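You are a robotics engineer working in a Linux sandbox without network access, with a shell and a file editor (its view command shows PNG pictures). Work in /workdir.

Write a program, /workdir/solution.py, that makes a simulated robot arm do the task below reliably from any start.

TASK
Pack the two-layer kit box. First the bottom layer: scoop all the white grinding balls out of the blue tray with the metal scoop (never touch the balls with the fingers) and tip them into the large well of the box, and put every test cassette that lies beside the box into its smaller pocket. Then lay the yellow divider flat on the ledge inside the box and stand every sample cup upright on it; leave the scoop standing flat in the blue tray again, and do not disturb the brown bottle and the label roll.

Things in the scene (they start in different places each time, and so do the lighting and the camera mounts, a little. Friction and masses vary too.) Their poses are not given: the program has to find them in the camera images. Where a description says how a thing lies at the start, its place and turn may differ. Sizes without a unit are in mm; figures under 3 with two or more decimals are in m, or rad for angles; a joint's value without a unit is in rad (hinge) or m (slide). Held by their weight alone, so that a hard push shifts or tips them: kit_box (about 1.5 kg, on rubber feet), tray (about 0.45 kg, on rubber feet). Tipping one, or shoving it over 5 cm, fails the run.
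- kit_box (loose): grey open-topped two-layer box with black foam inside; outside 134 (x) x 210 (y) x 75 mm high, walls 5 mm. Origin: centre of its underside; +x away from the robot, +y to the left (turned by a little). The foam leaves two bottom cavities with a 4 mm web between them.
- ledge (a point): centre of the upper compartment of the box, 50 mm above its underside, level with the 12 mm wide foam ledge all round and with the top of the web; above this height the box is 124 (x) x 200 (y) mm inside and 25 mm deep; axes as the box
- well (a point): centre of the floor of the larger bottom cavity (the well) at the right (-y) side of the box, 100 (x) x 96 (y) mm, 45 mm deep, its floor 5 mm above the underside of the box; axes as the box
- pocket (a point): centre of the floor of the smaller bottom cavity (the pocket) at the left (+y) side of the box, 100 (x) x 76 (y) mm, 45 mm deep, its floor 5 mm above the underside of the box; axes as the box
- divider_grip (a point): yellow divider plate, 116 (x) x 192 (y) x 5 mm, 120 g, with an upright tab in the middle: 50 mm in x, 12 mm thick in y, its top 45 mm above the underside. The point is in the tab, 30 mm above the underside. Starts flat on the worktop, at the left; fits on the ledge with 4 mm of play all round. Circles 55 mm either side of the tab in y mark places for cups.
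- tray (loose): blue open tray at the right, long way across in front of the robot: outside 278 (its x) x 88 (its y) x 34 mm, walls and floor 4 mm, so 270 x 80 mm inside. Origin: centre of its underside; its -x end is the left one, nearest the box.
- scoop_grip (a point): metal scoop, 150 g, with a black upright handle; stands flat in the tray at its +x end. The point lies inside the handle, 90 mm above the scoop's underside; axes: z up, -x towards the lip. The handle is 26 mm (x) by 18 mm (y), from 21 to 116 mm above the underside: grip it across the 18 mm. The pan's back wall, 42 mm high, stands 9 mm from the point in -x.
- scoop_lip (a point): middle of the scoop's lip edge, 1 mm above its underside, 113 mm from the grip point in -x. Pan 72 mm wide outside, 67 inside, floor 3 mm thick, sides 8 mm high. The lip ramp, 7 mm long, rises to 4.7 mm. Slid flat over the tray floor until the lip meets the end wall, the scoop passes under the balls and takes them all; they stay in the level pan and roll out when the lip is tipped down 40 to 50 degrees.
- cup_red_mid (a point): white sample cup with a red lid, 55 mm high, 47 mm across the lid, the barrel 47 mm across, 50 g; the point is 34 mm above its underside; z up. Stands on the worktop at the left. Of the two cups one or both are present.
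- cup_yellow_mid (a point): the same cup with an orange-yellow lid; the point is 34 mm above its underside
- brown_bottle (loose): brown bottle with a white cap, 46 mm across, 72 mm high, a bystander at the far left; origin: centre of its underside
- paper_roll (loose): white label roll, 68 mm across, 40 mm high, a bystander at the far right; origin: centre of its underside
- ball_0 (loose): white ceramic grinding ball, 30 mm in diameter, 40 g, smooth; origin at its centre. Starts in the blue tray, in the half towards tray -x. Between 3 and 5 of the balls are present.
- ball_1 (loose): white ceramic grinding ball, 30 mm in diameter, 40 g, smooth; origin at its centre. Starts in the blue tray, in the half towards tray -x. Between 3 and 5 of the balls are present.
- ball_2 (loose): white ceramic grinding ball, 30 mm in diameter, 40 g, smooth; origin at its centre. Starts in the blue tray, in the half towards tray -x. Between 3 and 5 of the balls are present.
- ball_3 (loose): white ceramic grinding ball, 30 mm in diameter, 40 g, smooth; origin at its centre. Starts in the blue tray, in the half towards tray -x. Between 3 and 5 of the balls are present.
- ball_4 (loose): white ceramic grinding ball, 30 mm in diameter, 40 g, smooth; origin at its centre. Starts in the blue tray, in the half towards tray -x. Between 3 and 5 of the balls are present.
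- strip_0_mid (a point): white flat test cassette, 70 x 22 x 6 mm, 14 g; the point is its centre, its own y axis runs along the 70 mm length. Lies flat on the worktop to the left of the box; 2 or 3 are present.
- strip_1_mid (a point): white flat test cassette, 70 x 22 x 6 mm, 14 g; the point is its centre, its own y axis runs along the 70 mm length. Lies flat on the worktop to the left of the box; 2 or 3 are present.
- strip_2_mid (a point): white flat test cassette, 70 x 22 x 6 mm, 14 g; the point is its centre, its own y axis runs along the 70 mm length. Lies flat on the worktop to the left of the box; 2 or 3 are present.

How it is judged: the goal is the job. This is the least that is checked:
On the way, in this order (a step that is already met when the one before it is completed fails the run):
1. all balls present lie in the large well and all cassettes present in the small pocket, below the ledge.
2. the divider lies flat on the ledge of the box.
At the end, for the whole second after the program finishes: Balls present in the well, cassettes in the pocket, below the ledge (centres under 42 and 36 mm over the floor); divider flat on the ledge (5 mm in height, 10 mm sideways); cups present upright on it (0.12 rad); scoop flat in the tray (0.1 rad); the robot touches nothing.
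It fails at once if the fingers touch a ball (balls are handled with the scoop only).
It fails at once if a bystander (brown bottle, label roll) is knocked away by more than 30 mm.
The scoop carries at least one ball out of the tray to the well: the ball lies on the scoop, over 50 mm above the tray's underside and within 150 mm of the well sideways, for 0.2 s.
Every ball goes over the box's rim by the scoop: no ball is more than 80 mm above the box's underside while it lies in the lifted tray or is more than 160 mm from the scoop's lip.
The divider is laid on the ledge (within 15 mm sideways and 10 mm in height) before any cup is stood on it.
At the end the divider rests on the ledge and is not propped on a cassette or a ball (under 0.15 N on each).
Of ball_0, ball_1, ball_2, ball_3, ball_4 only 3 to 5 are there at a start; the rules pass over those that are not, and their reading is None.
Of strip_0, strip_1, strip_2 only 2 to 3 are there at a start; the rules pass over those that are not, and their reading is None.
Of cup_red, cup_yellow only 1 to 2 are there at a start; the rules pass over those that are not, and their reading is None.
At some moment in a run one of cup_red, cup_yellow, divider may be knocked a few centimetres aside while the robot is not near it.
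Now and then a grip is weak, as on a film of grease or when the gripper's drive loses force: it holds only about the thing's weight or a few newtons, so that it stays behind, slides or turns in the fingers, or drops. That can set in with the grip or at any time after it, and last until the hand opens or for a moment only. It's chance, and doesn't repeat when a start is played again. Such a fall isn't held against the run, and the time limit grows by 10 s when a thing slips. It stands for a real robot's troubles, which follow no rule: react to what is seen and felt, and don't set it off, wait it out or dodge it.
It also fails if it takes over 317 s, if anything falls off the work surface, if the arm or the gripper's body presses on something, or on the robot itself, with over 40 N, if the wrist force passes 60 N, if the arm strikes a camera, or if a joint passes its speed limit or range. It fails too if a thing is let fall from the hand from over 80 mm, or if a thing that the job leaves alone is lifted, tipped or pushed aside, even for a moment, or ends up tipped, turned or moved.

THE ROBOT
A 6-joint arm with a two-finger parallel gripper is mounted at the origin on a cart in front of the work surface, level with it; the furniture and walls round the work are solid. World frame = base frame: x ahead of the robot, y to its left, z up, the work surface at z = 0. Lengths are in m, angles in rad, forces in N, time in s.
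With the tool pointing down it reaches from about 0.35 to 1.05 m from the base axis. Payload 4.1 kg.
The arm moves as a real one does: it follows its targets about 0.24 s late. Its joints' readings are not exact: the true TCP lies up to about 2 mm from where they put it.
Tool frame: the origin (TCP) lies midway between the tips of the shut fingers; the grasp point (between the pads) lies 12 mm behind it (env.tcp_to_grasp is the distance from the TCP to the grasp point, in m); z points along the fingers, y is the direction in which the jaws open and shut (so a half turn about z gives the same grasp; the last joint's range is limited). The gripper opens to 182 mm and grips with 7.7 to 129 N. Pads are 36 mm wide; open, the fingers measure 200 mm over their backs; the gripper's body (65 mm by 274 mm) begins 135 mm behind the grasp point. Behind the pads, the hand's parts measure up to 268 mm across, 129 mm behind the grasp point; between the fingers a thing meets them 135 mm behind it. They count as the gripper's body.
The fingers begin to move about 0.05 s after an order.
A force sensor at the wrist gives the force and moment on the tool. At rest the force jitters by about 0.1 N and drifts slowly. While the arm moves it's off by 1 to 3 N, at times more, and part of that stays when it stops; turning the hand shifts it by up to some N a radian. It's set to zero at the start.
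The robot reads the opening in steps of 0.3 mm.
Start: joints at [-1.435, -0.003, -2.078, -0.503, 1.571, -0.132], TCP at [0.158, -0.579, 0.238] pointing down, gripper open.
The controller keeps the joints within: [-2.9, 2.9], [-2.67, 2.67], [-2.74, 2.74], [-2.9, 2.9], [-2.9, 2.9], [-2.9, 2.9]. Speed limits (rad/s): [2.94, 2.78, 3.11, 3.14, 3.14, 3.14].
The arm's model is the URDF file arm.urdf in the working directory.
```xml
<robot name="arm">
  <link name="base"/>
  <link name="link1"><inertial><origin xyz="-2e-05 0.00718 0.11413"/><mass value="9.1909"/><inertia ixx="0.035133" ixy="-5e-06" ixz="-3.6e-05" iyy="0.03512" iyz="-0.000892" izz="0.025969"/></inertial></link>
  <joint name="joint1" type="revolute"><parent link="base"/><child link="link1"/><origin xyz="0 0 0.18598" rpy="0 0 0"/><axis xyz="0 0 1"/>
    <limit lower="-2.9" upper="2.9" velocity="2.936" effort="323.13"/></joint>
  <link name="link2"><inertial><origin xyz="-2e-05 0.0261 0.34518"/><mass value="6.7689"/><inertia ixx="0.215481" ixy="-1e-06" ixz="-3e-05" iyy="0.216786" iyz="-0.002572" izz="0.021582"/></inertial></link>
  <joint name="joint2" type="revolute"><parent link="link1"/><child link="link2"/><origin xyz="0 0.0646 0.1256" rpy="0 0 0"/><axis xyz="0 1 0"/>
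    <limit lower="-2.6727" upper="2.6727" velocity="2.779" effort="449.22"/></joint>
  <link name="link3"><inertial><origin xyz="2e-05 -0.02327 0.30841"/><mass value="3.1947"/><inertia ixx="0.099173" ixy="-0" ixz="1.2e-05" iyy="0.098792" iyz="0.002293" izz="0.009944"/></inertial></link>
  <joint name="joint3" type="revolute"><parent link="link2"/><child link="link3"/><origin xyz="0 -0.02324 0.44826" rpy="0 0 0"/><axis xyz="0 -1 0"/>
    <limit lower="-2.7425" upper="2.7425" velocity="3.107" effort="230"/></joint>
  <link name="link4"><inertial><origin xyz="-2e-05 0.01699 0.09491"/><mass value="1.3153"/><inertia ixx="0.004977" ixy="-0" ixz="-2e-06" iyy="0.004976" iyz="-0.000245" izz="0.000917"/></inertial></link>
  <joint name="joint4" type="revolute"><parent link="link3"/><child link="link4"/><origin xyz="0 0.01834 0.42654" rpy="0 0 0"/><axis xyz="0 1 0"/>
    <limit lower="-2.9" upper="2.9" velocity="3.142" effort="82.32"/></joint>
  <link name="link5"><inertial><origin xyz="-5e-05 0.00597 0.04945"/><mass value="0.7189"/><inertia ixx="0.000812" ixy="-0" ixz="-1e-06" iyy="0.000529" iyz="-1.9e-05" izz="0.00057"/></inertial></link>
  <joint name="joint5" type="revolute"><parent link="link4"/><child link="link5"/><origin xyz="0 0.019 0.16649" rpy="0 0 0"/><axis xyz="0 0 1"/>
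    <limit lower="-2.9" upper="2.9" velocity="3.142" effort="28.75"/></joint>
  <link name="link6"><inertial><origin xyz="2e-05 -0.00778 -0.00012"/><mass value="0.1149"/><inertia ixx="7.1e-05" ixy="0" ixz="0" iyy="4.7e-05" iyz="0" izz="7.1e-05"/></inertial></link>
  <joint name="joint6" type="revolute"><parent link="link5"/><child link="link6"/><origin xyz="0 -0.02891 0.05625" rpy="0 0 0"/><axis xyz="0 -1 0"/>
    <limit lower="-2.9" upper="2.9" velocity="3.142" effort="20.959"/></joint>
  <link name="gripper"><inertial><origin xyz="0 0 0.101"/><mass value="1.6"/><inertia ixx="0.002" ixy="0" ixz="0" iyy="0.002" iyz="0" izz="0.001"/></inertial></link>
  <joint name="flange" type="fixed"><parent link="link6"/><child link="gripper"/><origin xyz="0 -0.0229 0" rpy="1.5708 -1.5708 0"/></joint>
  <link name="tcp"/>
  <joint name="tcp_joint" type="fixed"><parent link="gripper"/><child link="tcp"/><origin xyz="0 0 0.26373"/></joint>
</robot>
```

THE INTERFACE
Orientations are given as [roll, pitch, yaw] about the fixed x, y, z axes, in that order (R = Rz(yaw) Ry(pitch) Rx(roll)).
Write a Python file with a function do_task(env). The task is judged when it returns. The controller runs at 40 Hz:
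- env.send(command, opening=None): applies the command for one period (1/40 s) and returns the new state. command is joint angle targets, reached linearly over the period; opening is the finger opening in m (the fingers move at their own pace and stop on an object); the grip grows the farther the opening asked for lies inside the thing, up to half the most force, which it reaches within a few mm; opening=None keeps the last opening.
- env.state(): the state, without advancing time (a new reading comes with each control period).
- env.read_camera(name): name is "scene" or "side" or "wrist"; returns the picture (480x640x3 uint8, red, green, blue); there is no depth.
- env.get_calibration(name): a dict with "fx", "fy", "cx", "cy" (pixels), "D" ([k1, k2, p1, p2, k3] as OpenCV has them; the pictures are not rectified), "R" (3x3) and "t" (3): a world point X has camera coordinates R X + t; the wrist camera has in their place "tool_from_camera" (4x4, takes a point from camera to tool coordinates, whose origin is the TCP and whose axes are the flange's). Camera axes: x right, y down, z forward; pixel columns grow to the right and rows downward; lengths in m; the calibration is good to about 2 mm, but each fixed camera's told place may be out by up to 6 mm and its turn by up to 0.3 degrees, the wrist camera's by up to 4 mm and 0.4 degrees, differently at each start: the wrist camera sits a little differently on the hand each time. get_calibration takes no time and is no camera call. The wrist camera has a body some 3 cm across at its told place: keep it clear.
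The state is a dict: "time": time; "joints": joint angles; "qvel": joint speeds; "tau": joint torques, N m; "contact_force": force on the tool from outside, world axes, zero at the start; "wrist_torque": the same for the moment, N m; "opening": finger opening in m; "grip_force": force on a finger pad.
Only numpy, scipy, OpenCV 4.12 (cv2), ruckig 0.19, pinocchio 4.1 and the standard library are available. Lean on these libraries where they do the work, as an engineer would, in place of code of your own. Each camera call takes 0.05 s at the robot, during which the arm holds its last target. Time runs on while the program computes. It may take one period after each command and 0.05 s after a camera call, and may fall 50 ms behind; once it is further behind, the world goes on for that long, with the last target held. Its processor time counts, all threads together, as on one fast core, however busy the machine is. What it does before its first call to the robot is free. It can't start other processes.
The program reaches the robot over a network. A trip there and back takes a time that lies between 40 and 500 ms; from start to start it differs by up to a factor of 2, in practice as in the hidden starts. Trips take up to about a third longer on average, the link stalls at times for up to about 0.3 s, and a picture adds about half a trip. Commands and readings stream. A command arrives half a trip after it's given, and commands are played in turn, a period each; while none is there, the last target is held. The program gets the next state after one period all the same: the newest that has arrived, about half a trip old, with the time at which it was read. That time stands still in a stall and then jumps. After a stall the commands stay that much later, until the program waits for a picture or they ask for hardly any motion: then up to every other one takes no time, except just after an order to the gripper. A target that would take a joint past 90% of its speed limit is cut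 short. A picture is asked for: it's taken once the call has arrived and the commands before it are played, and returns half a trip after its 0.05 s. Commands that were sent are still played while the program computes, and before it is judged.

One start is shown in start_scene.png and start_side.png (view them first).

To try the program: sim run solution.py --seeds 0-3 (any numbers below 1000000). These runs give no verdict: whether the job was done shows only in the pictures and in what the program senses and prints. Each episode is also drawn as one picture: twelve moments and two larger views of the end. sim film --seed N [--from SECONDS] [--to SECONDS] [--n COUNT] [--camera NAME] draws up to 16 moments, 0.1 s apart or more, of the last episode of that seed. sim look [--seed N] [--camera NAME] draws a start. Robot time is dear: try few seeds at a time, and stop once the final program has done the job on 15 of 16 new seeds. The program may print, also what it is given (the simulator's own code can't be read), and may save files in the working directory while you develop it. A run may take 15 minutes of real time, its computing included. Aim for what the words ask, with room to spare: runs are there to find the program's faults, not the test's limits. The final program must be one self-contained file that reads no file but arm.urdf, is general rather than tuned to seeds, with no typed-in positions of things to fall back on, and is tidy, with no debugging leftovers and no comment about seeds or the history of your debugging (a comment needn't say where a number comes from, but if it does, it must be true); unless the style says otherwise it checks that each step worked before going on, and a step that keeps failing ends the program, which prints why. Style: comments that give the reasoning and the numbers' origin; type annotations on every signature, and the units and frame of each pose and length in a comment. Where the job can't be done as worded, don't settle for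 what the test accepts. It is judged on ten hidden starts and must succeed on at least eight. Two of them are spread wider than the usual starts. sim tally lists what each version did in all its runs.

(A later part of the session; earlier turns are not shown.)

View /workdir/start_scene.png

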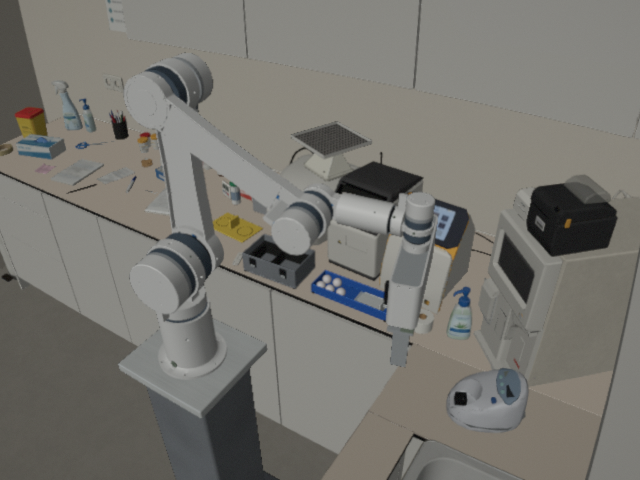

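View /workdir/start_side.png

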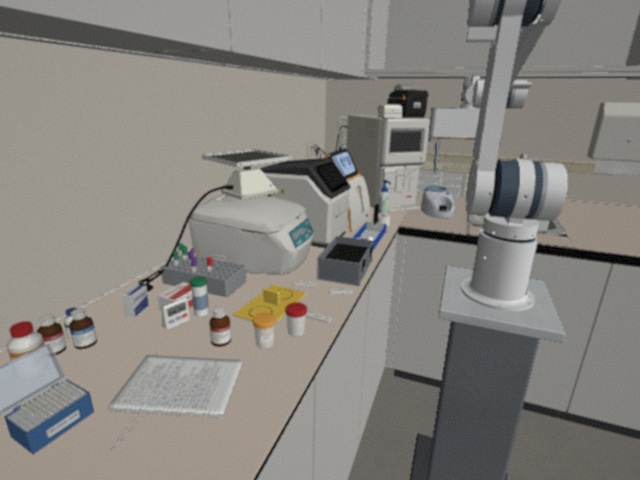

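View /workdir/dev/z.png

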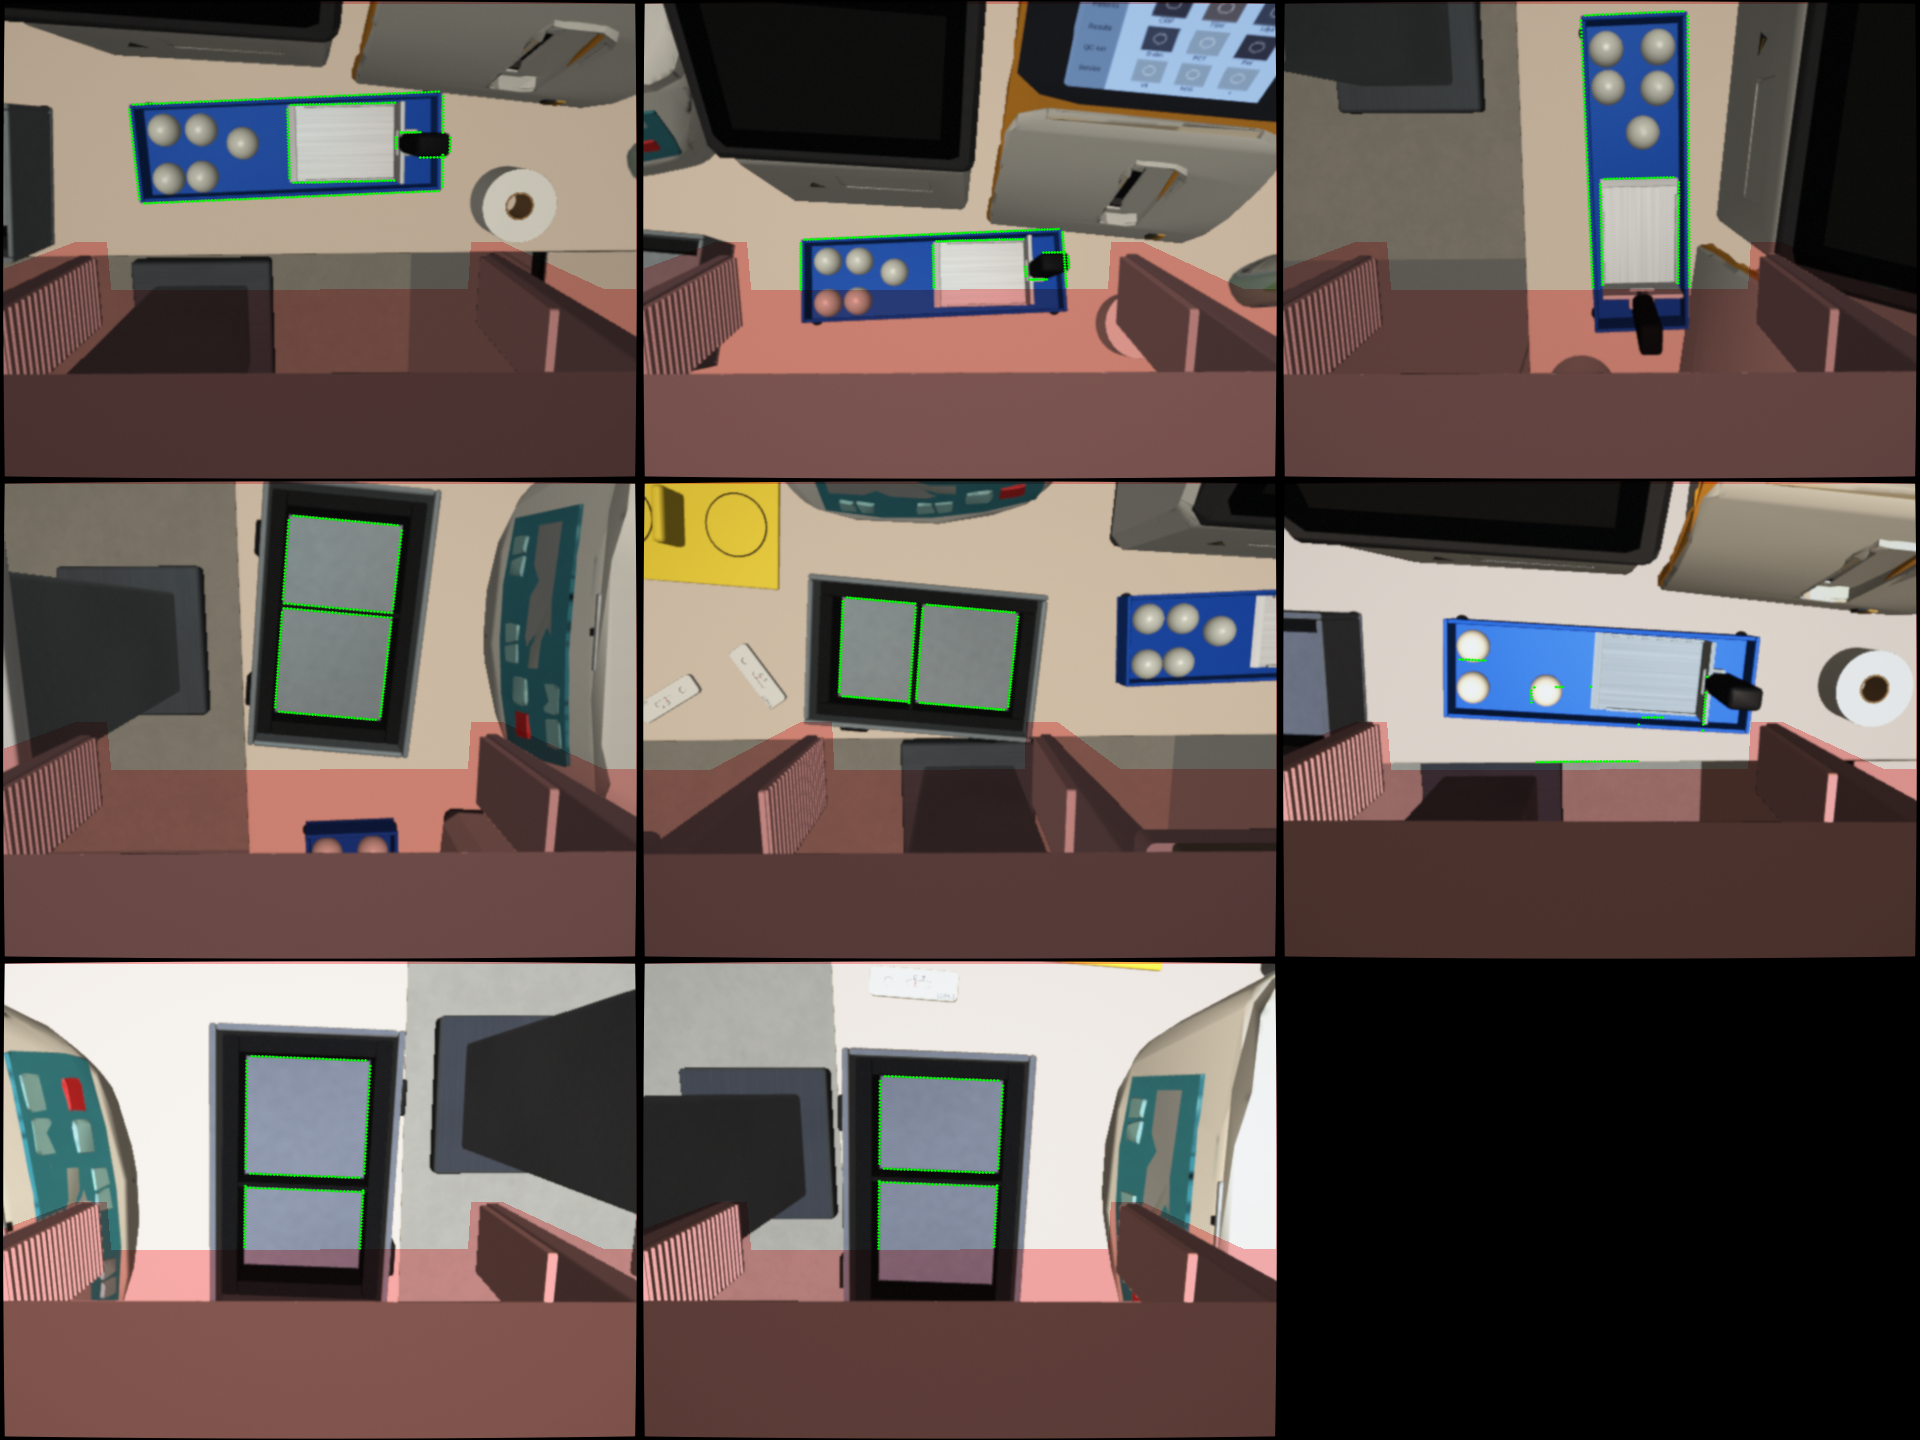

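```bash
cd /workdir; for s in $(seq 16 55); do sim look --seed $s --camera side; done >/dev/null; python - <<'E'
import cv2,sys,numpy as np;sys.path.insert(0,'dev')
from mont import mont
I={i-2:cv2.imread('pics/look_%d.png'%i)[...,::-1] for i in range(6,58)}
st={s:np.median(im[425:470,150:230].reshape(-1,3),0) for s,im in I.items()}
o=sorted(st,key=lambda s:-st[s][2]/st[s][0]);print([(s,st[s].astype(int).tolist()) for s in o])
ims=[]
for s in range(16,56):
    im=cv2.resize(I[s][200:380,185:400],None,fx=1.45,fy=1.45,interpolation=cv2.INTER_CUBIC);cv2.putText(im,str(s),(5,20),0,.7,(255,0,0),2);ims.append(im)
mont(ims,'dev/z.png',6)
E
```

View /workdir/dev/z.png

```text
[(5, [230, 224, 220]), (16, [243, 236, 229]), (38, [239, 233, 225]), (24, [234, 227, 219]), (22, [197, 191, 184]), (7, [236, 228, 220]), (9, [234, 227, 218]), (49, [245, 236, 228]), (4, [230, 223, 214]), (15, [230, 222, 213]), (21, [242, 233, 224]), (32, [235, 227, 217]), (39, [179, 171, 165]), (51, [184, 175, 169]), (36, [219, 208, 201]), (37, [222, 214, 201]), (12, [226, 216, 204]), (48, [226, 221, 204]), (31, [223, 215, 201]), (28, [235, 225, 211]), (6, [200, 191, 179]), (33, [227, 217, 203]), (42, [209, 197, 186]), (34, [216, 206, 192]), (40, [225, 215, 200]), (46, [216, 206, 192]), (26, [216, 203, 190]), (47, [216, 203, 190]), (27, [235, 225, 205]), (43, [230, 225, 200]), (54, [205, 195, 178]), (8, [229, 223, 198]), (25, [212, 202, 179]), (44, [221, 210, 186]), (30, [208, 192, 175]), (13, [217, 201, 181]), (55, [224, 209, 186]), (20, [219, 200, 180]), (53, [222, 204, 181]), (41, [218, 198, 177]), (11, [183, 165, 148]), (18, [226, 207, 182]), (52, [182, 164, 146]), (19, [197, 179, 158]), (35, [220, 202, 176]), (50, [209, 187, 165]), (29, [215, 193, 169]), (45, [180, 160, 141]), (14, [204, 182, 159]), (10, [214, 191, 165]), (23, [185, 165, 140]), (17, [204, 181, 153])]
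```

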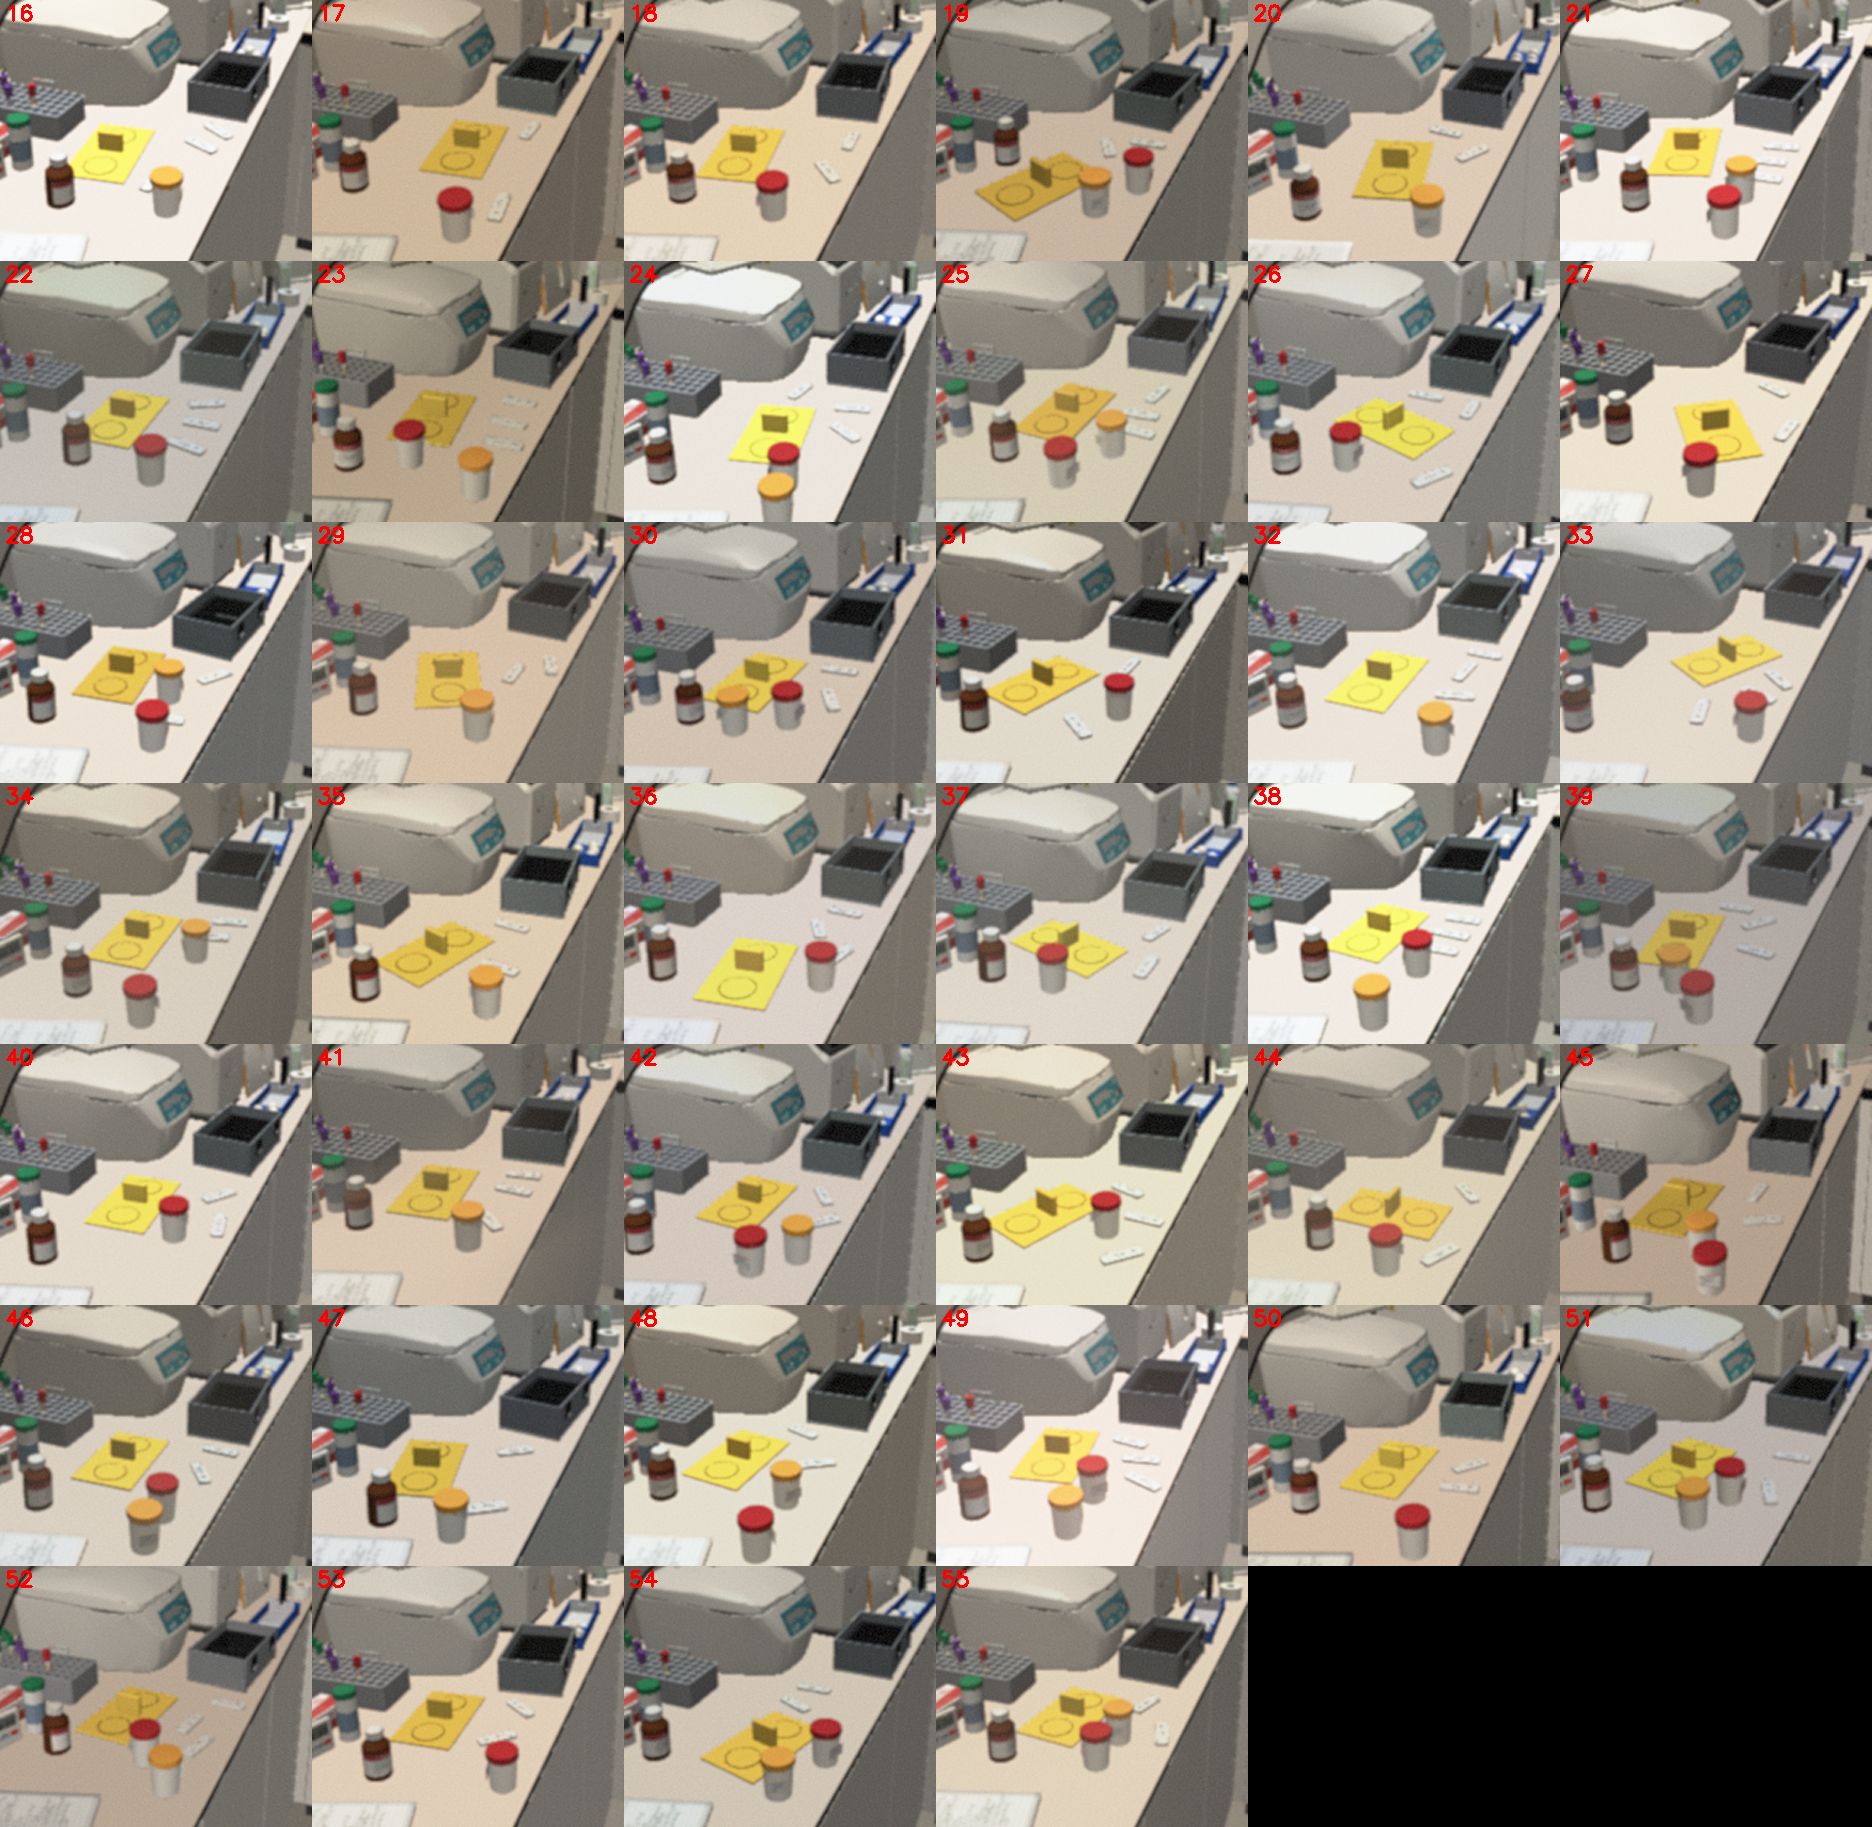

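```bash
cd /workdir; python - <<'E'
s=open('dev/b_vision.py').read()
s=s.replace('''        # The hand's own parts are masked out, grown by 4 mm for the doubt in the camera's seat.
        self.hide(tool, prism(rectangle((BODY_SIZE[0] + 0.008, BODY_SIZE[1])), -BODY_BEHIND_TCP - 0.03, -0.128))
''','''        # The hand's own parts are masked out; the tapering fingers are grown by 2 to 4 mm.
        self.hide(tool, prism(rectangle(BODY_SIZE), -BODY_BEHIND_TCP - 0.03, -BODY_BEHIND_TCP))
''')
s=s.replace('''    contours = cv2.findContours(mask, cv2.RETR_EXTERNAL, cv2.CHAIN_APPROX_NONE)[0]
    return sorted((c for c in contours if len(c) > 20), key=cv2.contourArea, reverse=True)''','''    contours, tree = cv2.findContours(mask, cv2.RETR_CCOMP, cv2.CHAIN_APPROX_NONE)
    outer = [contour for k, contour in enumerate(contours) if tree[0, k, 3] < 0 and len(contour) > 20]
    return sorted(outer, key=cv2.contourArea, reverse=True)''')
s=s.replace('''mask = cv2.morphologyEx(mask.astype(np.uint8), cv2.MORPH_OPEN, np.ones((2, 2), np.uint8), anchor=(0, 0))''','''mask = cv2.morphologyEx(mask.astype(np.uint8), cv2.MORPH_OPEN, np.ones((3, 3), np.uint8))''')
s=s.replace("(TRAY_HEIGHT, 0.0), lack_of_red)]","(TRAY_HEIGHT - 0.002, 0.0), lack_of_red)]  # the rim is rounded")
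s=s.replace('''def warmth(rgb: Array) -> Array:
    """Bright for the yellow divider and the red and orange lids against worktop, foam and grey."""
    return rgb[..., 0] - rgb[..., 2]
''','''def yellowness(rgb: Array) -> Array:
    """Bright for the divider against the worktop and the box."""
    return rgb[..., 1] - rgb[..., 2]


def redness(rgb: Array) -> Array:
    """Bright for the red and the orange lid against the worktop and the divider."""
    return rgb[..., 0] - rgb[..., 1]
''').replace("DIVIDER_THICKNESS), warmth)","DIVIDER_THICKNESS), yellowness)").replace("0.004), warmth)","0.004), redness)")
s=s.replace('''    def kernel(self''','''    def hull(self, pixels: Array) -> Array:
        """World (x, y) corners of the pixels' convex hull."""
        return np.array([self.point(*pixel)[:2] for pixel in cv2.convexHull(pixels)[:, 0]])

    def area(self, contour: Array) -> float:
        """Area inside a contour in square metres."""
        return cv2.contourArea(contour) * self.scale ** 2

    def balanced(self) -> Array:
        """Colours divided by the worktop's, which cancels the exposure and the tint of the light."""
        pixels = self.rgb[self.seen][::7]
        pale = pixels[pixels.min(1) > 0.6 * pixels.max(1)]
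        return self.rgb / np.median(pale[pale[:, 0] >= np.median(pale[:, 0])], axis=0)

    def kernel(self''')
s+='''
def find_box(view: View) -> Array | None:
    """World pose of the empty box, from its two grey floors set in black foam."""
    plan = view.bench(0.02)
    level = plan.balanced().max(-1)
    for threshold in (0.3, 0.4, 0.22):  # glare lifts the foam's level by a different amount in each light
        floors = []
        for contour in blobs(plan.seen & (level > threshold)):
            inside = cv2.fillPoly(np.zeros(level.shape, np.uint8), [contour], 1)
            border = cv2.dilate(inside, np.ones((9, 9), np.uint8)) > inside
            if 0.004 < plan.area(contour) < 0.020 and np.mean(plan.seen[border] & (level[border] < threshold)) > 0.7:
                floors.append(contour)
        if floors:
            rough, width, length = plan.rectangle_around(np.vstack(floors))
            pose, agreement = fit(view, BOX, rough)
            if abs(width - 0.100) < 0.025 and abs(length - 0.176) < 0.025 and agreement > 0.5:
                return pose
    return None


def is_blue(rgb: Array) -> Array:
    """Mask of the tray's colour."""
    return (rgb[..., 2] > 1.5 * rgb[..., 0] + 8) & (rgb[..., 2] > 1.2 * rgb[..., 1])


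def find_tray(view: View) -> Array | None:
    """World pose of the tray, whose +x end is the right-hand one."""
    plan = view.bench(TRAY_HEIGHT)
    for contour in blobs(plan.seen & is_blue(plan.rgb))[:1]:
        pose, agreement = fit(view, TRAY, plan.rectangle_around(contour)[0] @ frame(yaw=-np.pi / 2))
        if agreement > 0.5:
            return pose
    return None


def find_scoop(view: View, tray: Array) -> Array | None:
    """World pose of the scoop, if it stands flat in the tray with its lip towards the tray's -x end."""
    plan = view.plan(tray @ frame(z=TRAY_WALL + 0.003), (TRAY_SIZE[0], 0.050))
    # Along the tray, the pan is the stretch of its own length with the least blue in it.
    covered = np.convolve((plan.seen & ~is_blue(plan.rgb)).mean(0), np.ones(round(HEEL_X * 1000 - LIP_X * 1000)), "valid")
    best, best_agreement = None, 0.55
    for column in covered.argmax() + np.array([0, 12, 24, 36]):  # balls at the lip lengthen that stretch
        rough = tray @ frame(column * plan.scale - TRAY_SIZE[0] / 2 - LIP_X, 0.0, TRAY_WALL)
        pose, agreement = fit(view, PAN + HANDLE, rough, reaches=(10, 5, 2.5))
        if agreement > best_agreement:
            best, best_agreement = pose, agreement
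    return best


def find_balls(view: View, floor: Array, size: Sequence[float]) -> list[Array]:
    """World centres of the balls on a floor of `size` m that is darker than they are."""
    plan = view.plan(floor @ frame(z=BALL_RADIUS), size)
    level = red_level(plan.rgb)
    # The white balls are about as red as the worktop; the tray's and the well's floors have under 2/3 of that.
    white = plan.seen & (level > 0.72 * np.percentile(red_level(view.rgb)[view.seen > 0], 90))
    core = coverage(white, plan.kernel(circle(0.009)))
    halo = coverage(white, plan.kernel(circle(0.022)) - plan.kernel(circle(0.016)))
    return [plan.point(*pixel) for pixel in peaks(core - 0.5 * halo, 0.6, 0.020 / plan.scale)]


def warm_masks(plan: Plan) -> tuple[Array, Array]:
    """Masks of the divider's yellow and of the lids' red and orange."""
    red, green, blue = plan.balanced().transpose(2, 0, 1)
    warm = plan.seen & (red > 0.55) & (blue < 0.62 * red)
    hue = green / np.maximum(red, 0.01)
    # The yellow varies from start to start and can come close to the orange, so its hue is measured.
    yellowish = warm & (hue > 0.8)
    divider_hue = np.median(hue[yellowish]) if yellowish.sum() * plan.scale ** 2 > 0.004 else 0.95
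    return warm & (np.abs(hue - divider_hue) < 0.05), warm & (hue < divider_hue - 0.05)


def find_divider(view: View) -> Array | None:
    """World pose of the divider, level on the worktop or in any pose on or against the box."""
    best, best_agreement = None, 0.6
    for z in (0.0, 0.03, LEDGE_HEIGHT, BOX_HEIGHT):
        plan = view.bench(z + DIVIDER_THICKNESS)
        for contour in blobs(warm_masks(plan)[0])[:1]:
            rough = raised(plan.rectangle_around(contour)[0], z)
            pose, agreement = fit(view, DIVIDER, rough, FREE, reaches=(20, 10, 5, 2.5))
            if agreement > best_agreement:
                best, best_agreement = pose, agreement
        if best_agreement > 0.9:
            break
    if best is not None and best[2, 3] < 0.006:  # too low to be lying on anything but the worktop
        return fit(view, DIVIDER, frame(*best[:2, 3], 0.0, heading(best)))[0]
    return best


def find_cups(view: View, z: float) -> list[Array]:
    """World poses of the cups that stand upright on the level `z` m."""
    plan = view.bench(z + CUP_HEIGHT)
    filled = coverage(warm_masks(plan)[1], plan.kernel(circle(CUP_RADIUS)))
    fits = [fit(view, LID, frame(*plan.point(*pixel)[:2], z), (0, 1), reaches=(6, 2.5))
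            for pixel in peaks(filled, 0.5, 1.7 * CUP_RADIUS / plan.scale)]
    return [pose for pose, agreement in fits if agreement > 0.6]


def find_cassettes(view: View, box: Array) -> list[Array]:
    """World poses of the cassettes that lie flat on the worktop."""
    plan = view.bench(CASSETTE_THICKNESS)
    colours = plan.balanced()
    worktop = plan.seen & (np.abs(colours - 1).max(-1) < 0.15)
    # A cassette is only a little paler and bluer than the worktop, so the light's slow fall-off is taken out.
    levels = np.where(worktop[..., None], 128 * colours, 128).astype(np.uint8)
    red, _, blue = (cv2.blur(colours, (2, 2)) * 128 / cv2.medianBlur(levels, 101)).transpose(2, 0, 1)
    white = plan.seen & (blue > 1.03) & (blue * blue > 1.1 * red)
    yaws = np.radians(np.arange(-90, 90, 10))
    scores = []
    for yaw in yaws:
        body, halo = (plan.kernel(footprint(frame(yaw=yaw), rectangle(np.add(CASSETTE_SIZE, grow))))
                      for grow in (-0.002, 0.010))
        scores.append(coverage(white, body) - coverage(white, halo - body))
    found = []
    for column, row in peaks(np.max(scores, axis=0), 0.35, 0.020 / plan.scale):
        rough = frame(*plan.point(column, row)[:2], 0.0, yaws[np.argmax([score[row, column] for score in scores])])
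        pose, agreement = fit(view, CASSETTE, rough, reaches=(6, 4, 2.5))
        shape = footprint(pose, rectangle(CASSETTE_SIZE))
        others = [footprint(other, rectangle(CASSETTE_SIZE)) for other in found]
        taken = others + [footprint(box, rectangle(BOX_SIZE)), CENTRIFUGE]
        if agreement > 0.65 and all(gap(shape, other) > -0.004 for other in taken):
            found.append(pose)
    return found


@dataclass
class Worktop:
    """What lies to the left of the box. Footprints are convex world (x, y) polygons in m."""

    cassettes: list[Array]  # world poses
    cups: list[Array]  # world poses
    divider: Array | None  # footprint of the part that is in sight
    bystanders: list[Array]  # footprints of the box and the bottle

    def obstacles(self, target: Array) -> list[Array]:
        """Footprints of everything but the thing whose pose is `target`."""
        shapes = [footprint(pose, shape) for poses, shape in
                  ((self.cassettes, rectangle(CASSETTE_SIZE)), (self.cups, circle(CUP_RADIUS)))
                  for pose in poses if pose is not target]
        return shapes + self.bystanders + ([] if self.divider is None else [self.divider])


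def find_worktop(view: View, box: Array) -> Worktop:
    """Everything in a view of the worktop to the left of the box."""
    view.hide(box, prism(rectangle(BOX_SIZE), 0.0, BOX_HEIGHT))
    low = view.bench(DIVIDER_THICKNESS)
    yellow = [low.hull(contour) for contour in blobs(warm_masks(low)[0])[:1] if low.area(contour) > 0.001]
    cups = find_cups(view, 0.0)
    for cup in cups:
        view.hide(cup, prism(circle(CUP_RADIUS + 0.002), 0.0, CUP_HEIGHT))
    shoulder = view.bench(0.045)  # about the height of the bottle's widest visible part
    red, green, _ = shoulder.balanced().transpose(2, 0, 1)
    brown = [shoulder.hull(contour) for contour in blobs(shoulder.seen & (red < 0.6) & (green < 0.72 * red))]
    bystanders = [footprint(box, rectangle(BOX_SIZE))]
    bystanders += [circle(BOTTLE_RADIUS + 0.005) + (hull.min(0) + hull.max(0)) / 2
                   for hull in brown if np.ptp(hull, axis=0).min() > 0.025]
    return Worktop(find_cassettes(view, box), cups, yellow[0] if yellow else None, bystanders)


'''
open('dev/b_vision.py','w').write(s)
E
cp dev/off.py dev/t.py; cat >> dev/t.py <<'E'
import time
ims=[]
for f,bi,ti,li in [('p1_52248',[5,10,11],0,[6,7]),('s5',[1,4,5],0,[2,3]),('s8',[1,4,5],0,[2,3]),('s11',[1,4,5],0,[2,3])]:
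    L,V=load(f);s0=L.seat.copy();t0=time.process_time()
    b=find_box(V[bi[0]]);t=find_tray(V[ti])
    b,t=refine_seat(L,[(BOX,b,[V[i] for i in bi]),(TRAY,t,[V[ti]])])
    print(f,'seat',P(relative(s0,L.seat)),P(b),P(t),time.process_time()-t0)
    for i in bi: r=fit(V[i],BOX,b);print(i,P(r[0]),r[1])
    t0=time.process_time()
    s=find_scoop(V[ti],t);print(P(relative(t,s)),fit(V[ti],PAN+HANDLE,s)[1],time.process_time()-t0)
    lip=relative(t,s)[0,3]+LIP_X
    B=find_balls(V[ti],t@frame((lip-.135)/2,0,.004),(lip+.135,.08));print(len(B),len(find_balls(V[bi[0]],b@frame(0,WELL_Y,.005),WELL_SIZE)))
    im=show(V[ti],[(TRAY,t),(PAN+HANDLE,s)])
    for p in V[ti].project(np.array(B)):cv2.circle(im,tuple(p.astype(int)),3,(255,0,0),-1)
    ims.append(im)
    for i in li:
        t0=time.process_time();d=find_divider(V[i]);t1=time.process_time();w=find_worktop(V[i],b);print('div',None if d is None else P(d),t1-t0,time.process_time()-t1)
        for c in w.cassettes:print('  cas',P(c),fit(V[i],CASSETTE,c,reaches=(2.5,))[1])
        for c in w.cups:print('  cup',P(c))
        im=show(V[i],[(CASSETTE,c) for c in w.cassettes]+([(DIVIDER,d)] if d is not None else []))
        for o in w.obstacles(None):cv2.polylines(im,[V[i].project(np.c_[o,0*o[:,0]]).astype('i4')],True,(0,0,255))
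        ims.append(im)
mont(ims,'dev/z.png')
E
python dev/t.py
```

View /workdir/dev/z.png

```text
p1_52248 seat [-0.95 -2.23  3.33  0.18  0.22  0.15] [461.67  65.96   0.     0.     0.    -5.16] [ 480.42 -267.72    0.      0.      0.    -87.79] 0.24494086699999995
5 [461.78  66.     0.     0.     0.    -5.15] 0.9715447154471545
10 [461.53  66.09   0.     0.     0.    -5.15] 0.991869918699187
11 [461.68  66.     0.     0.     0.    -5.17] 0.9959349593495935
[112.1    0.56   4.     0.     0.    -1.3 ] 0.9487179487179487 0.1799688159999997
5 0
div [592.63 304.1    0.     0.     0.    -4.59] 0.05846439400000003 1.3823335929999998
  cas [418.23 336.76   0.     0.    -0.    30.08] 0.9833333333333333
  cas [441.32 241.51   0.     0.     0.   -56.17] 0.9833333333333333
div None 0.08839524700000023 1.0906854300000002
  cas [417.64 335.54   0.     0.    -0.    29.84] 0.75
s5 seat [-0.04  5.16  2.    0.38  0.03  0.02] [456.64  52.24   0.     0.     0.    -2.3 ] [ 462.67 -275.75    0.      0.      0.    -93.39] 0.24325582399999934
1 [456.04  52.16   0.     0.     0.    -2.27] 0.9715447154471545
4 [456.96  52.05   0.     0.     0.    -2.32] 0.9878048780487805
5 [456.84  52.52   0.     0.     0.    -2.28] 0.9878048780487805
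[106.2    1.12   4.     0.     0.    -0.91] 0.8803418803418803 0.22326796599999987
3 0
div [583.76 322.18   0.     0.     0.    -4.64] 0.05636566100000007 1.3048310769999993
  cas [465.02 341.13   0.     0.     0.   -43.74] 1.0
  cas [431.31 273.53   0.     0.     0.   -89.87] 1.0
  cas [440.09 212.96   0.     0.    -0.    85.57] 0.9310344827586207
div [583.43 322.57   0.     0.     0.    -4.69] 0.05344869299999999 1.1456763820000004
  cas [429.86 272.63   0.     0.     0.   -89.85] 0.7333333333333333
  cas [463.51 340.08   0.     0.     0.   -43.39] 0.8
  cas [437.63 212.4    0.     0.    -0.    85.76] 0.8536585365853658
s8 seat [1.52 1.61 3.46 0.54 0.03 0.02] [470.81  32.3    0.     0.    -0.     3.43] [ 463.15 -267.87    0.      0.      0.    -90.78] 0.2421818439999992
1 [470.32  32.11   0.     0.    -0.     3.45] 0.975609756097561
4 [471.12  32.2    0.     0.    -0.     3.4 ] 0.983739837398374
5 [470.93  32.64   0.     0.    -0.     3.45] 0.9710144927536232
[106.88  -1.02   4.     0.     0.    -0.93] 0.8803418803418803 0.19260999000000112
4 0
div [577.09 400.77   0.     0.     0.   -16.93] 0.05378015900000044 1.2622353289999992
  cas [502.19 217.54   0.     0.    -0.     3.64] 0.9791666666666666
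  cas [403.56 219.12   0.     0.    -0.     7.31] 1.0
div [577.07 401.24   0.     0.     0.   -17.03] 0.05000068100000021 1.102063245
  cas [402.32 218.82   0.     0.    -0.     7.66] 1.0
  cup [413.65 319.08   0.     0.    -0.     0.  ]
s11 seat [-0.76 -1.89  0.82  0.23 -0.09 -0.01] [461.79  83.48   0.     0.     0.    -5.13] [ 463.95 -194.99    0.      0.      0.    -92.62] 0.2410843800000002
1 [462.08  83.49   0.     0.     0.    -5.14] 0.9715447154471545
4 [461.66  83.6    0.     0.     0.    -5.16] 0.9617224880382775
5 [461.69  83.39   0.     0.     0.    -5.09] 0.9959349593495935
[116.86   0.7    4.     0.     0.    -0.12] 0.9316239316239316 0.17783610399999894
3 0
div [600.53 376.81   0.     0.     0.    -6.24] 0.06356135599999924 1.2568352360000006
  cas [474.53 247.11   0.     0.    -0.    58.55] 0.9166666666666666
  cas [465.42 328.84   0.     0.    -0.    74.86] 0.95
div None 0.12828624199999972 1.1141142530000003
  cas [473.35 246.82   0.     0.    -0.    59.09] 0.85
  cas [464.76 329.25   0.     0.    -0.    75.52] 0.6166666666666667
```

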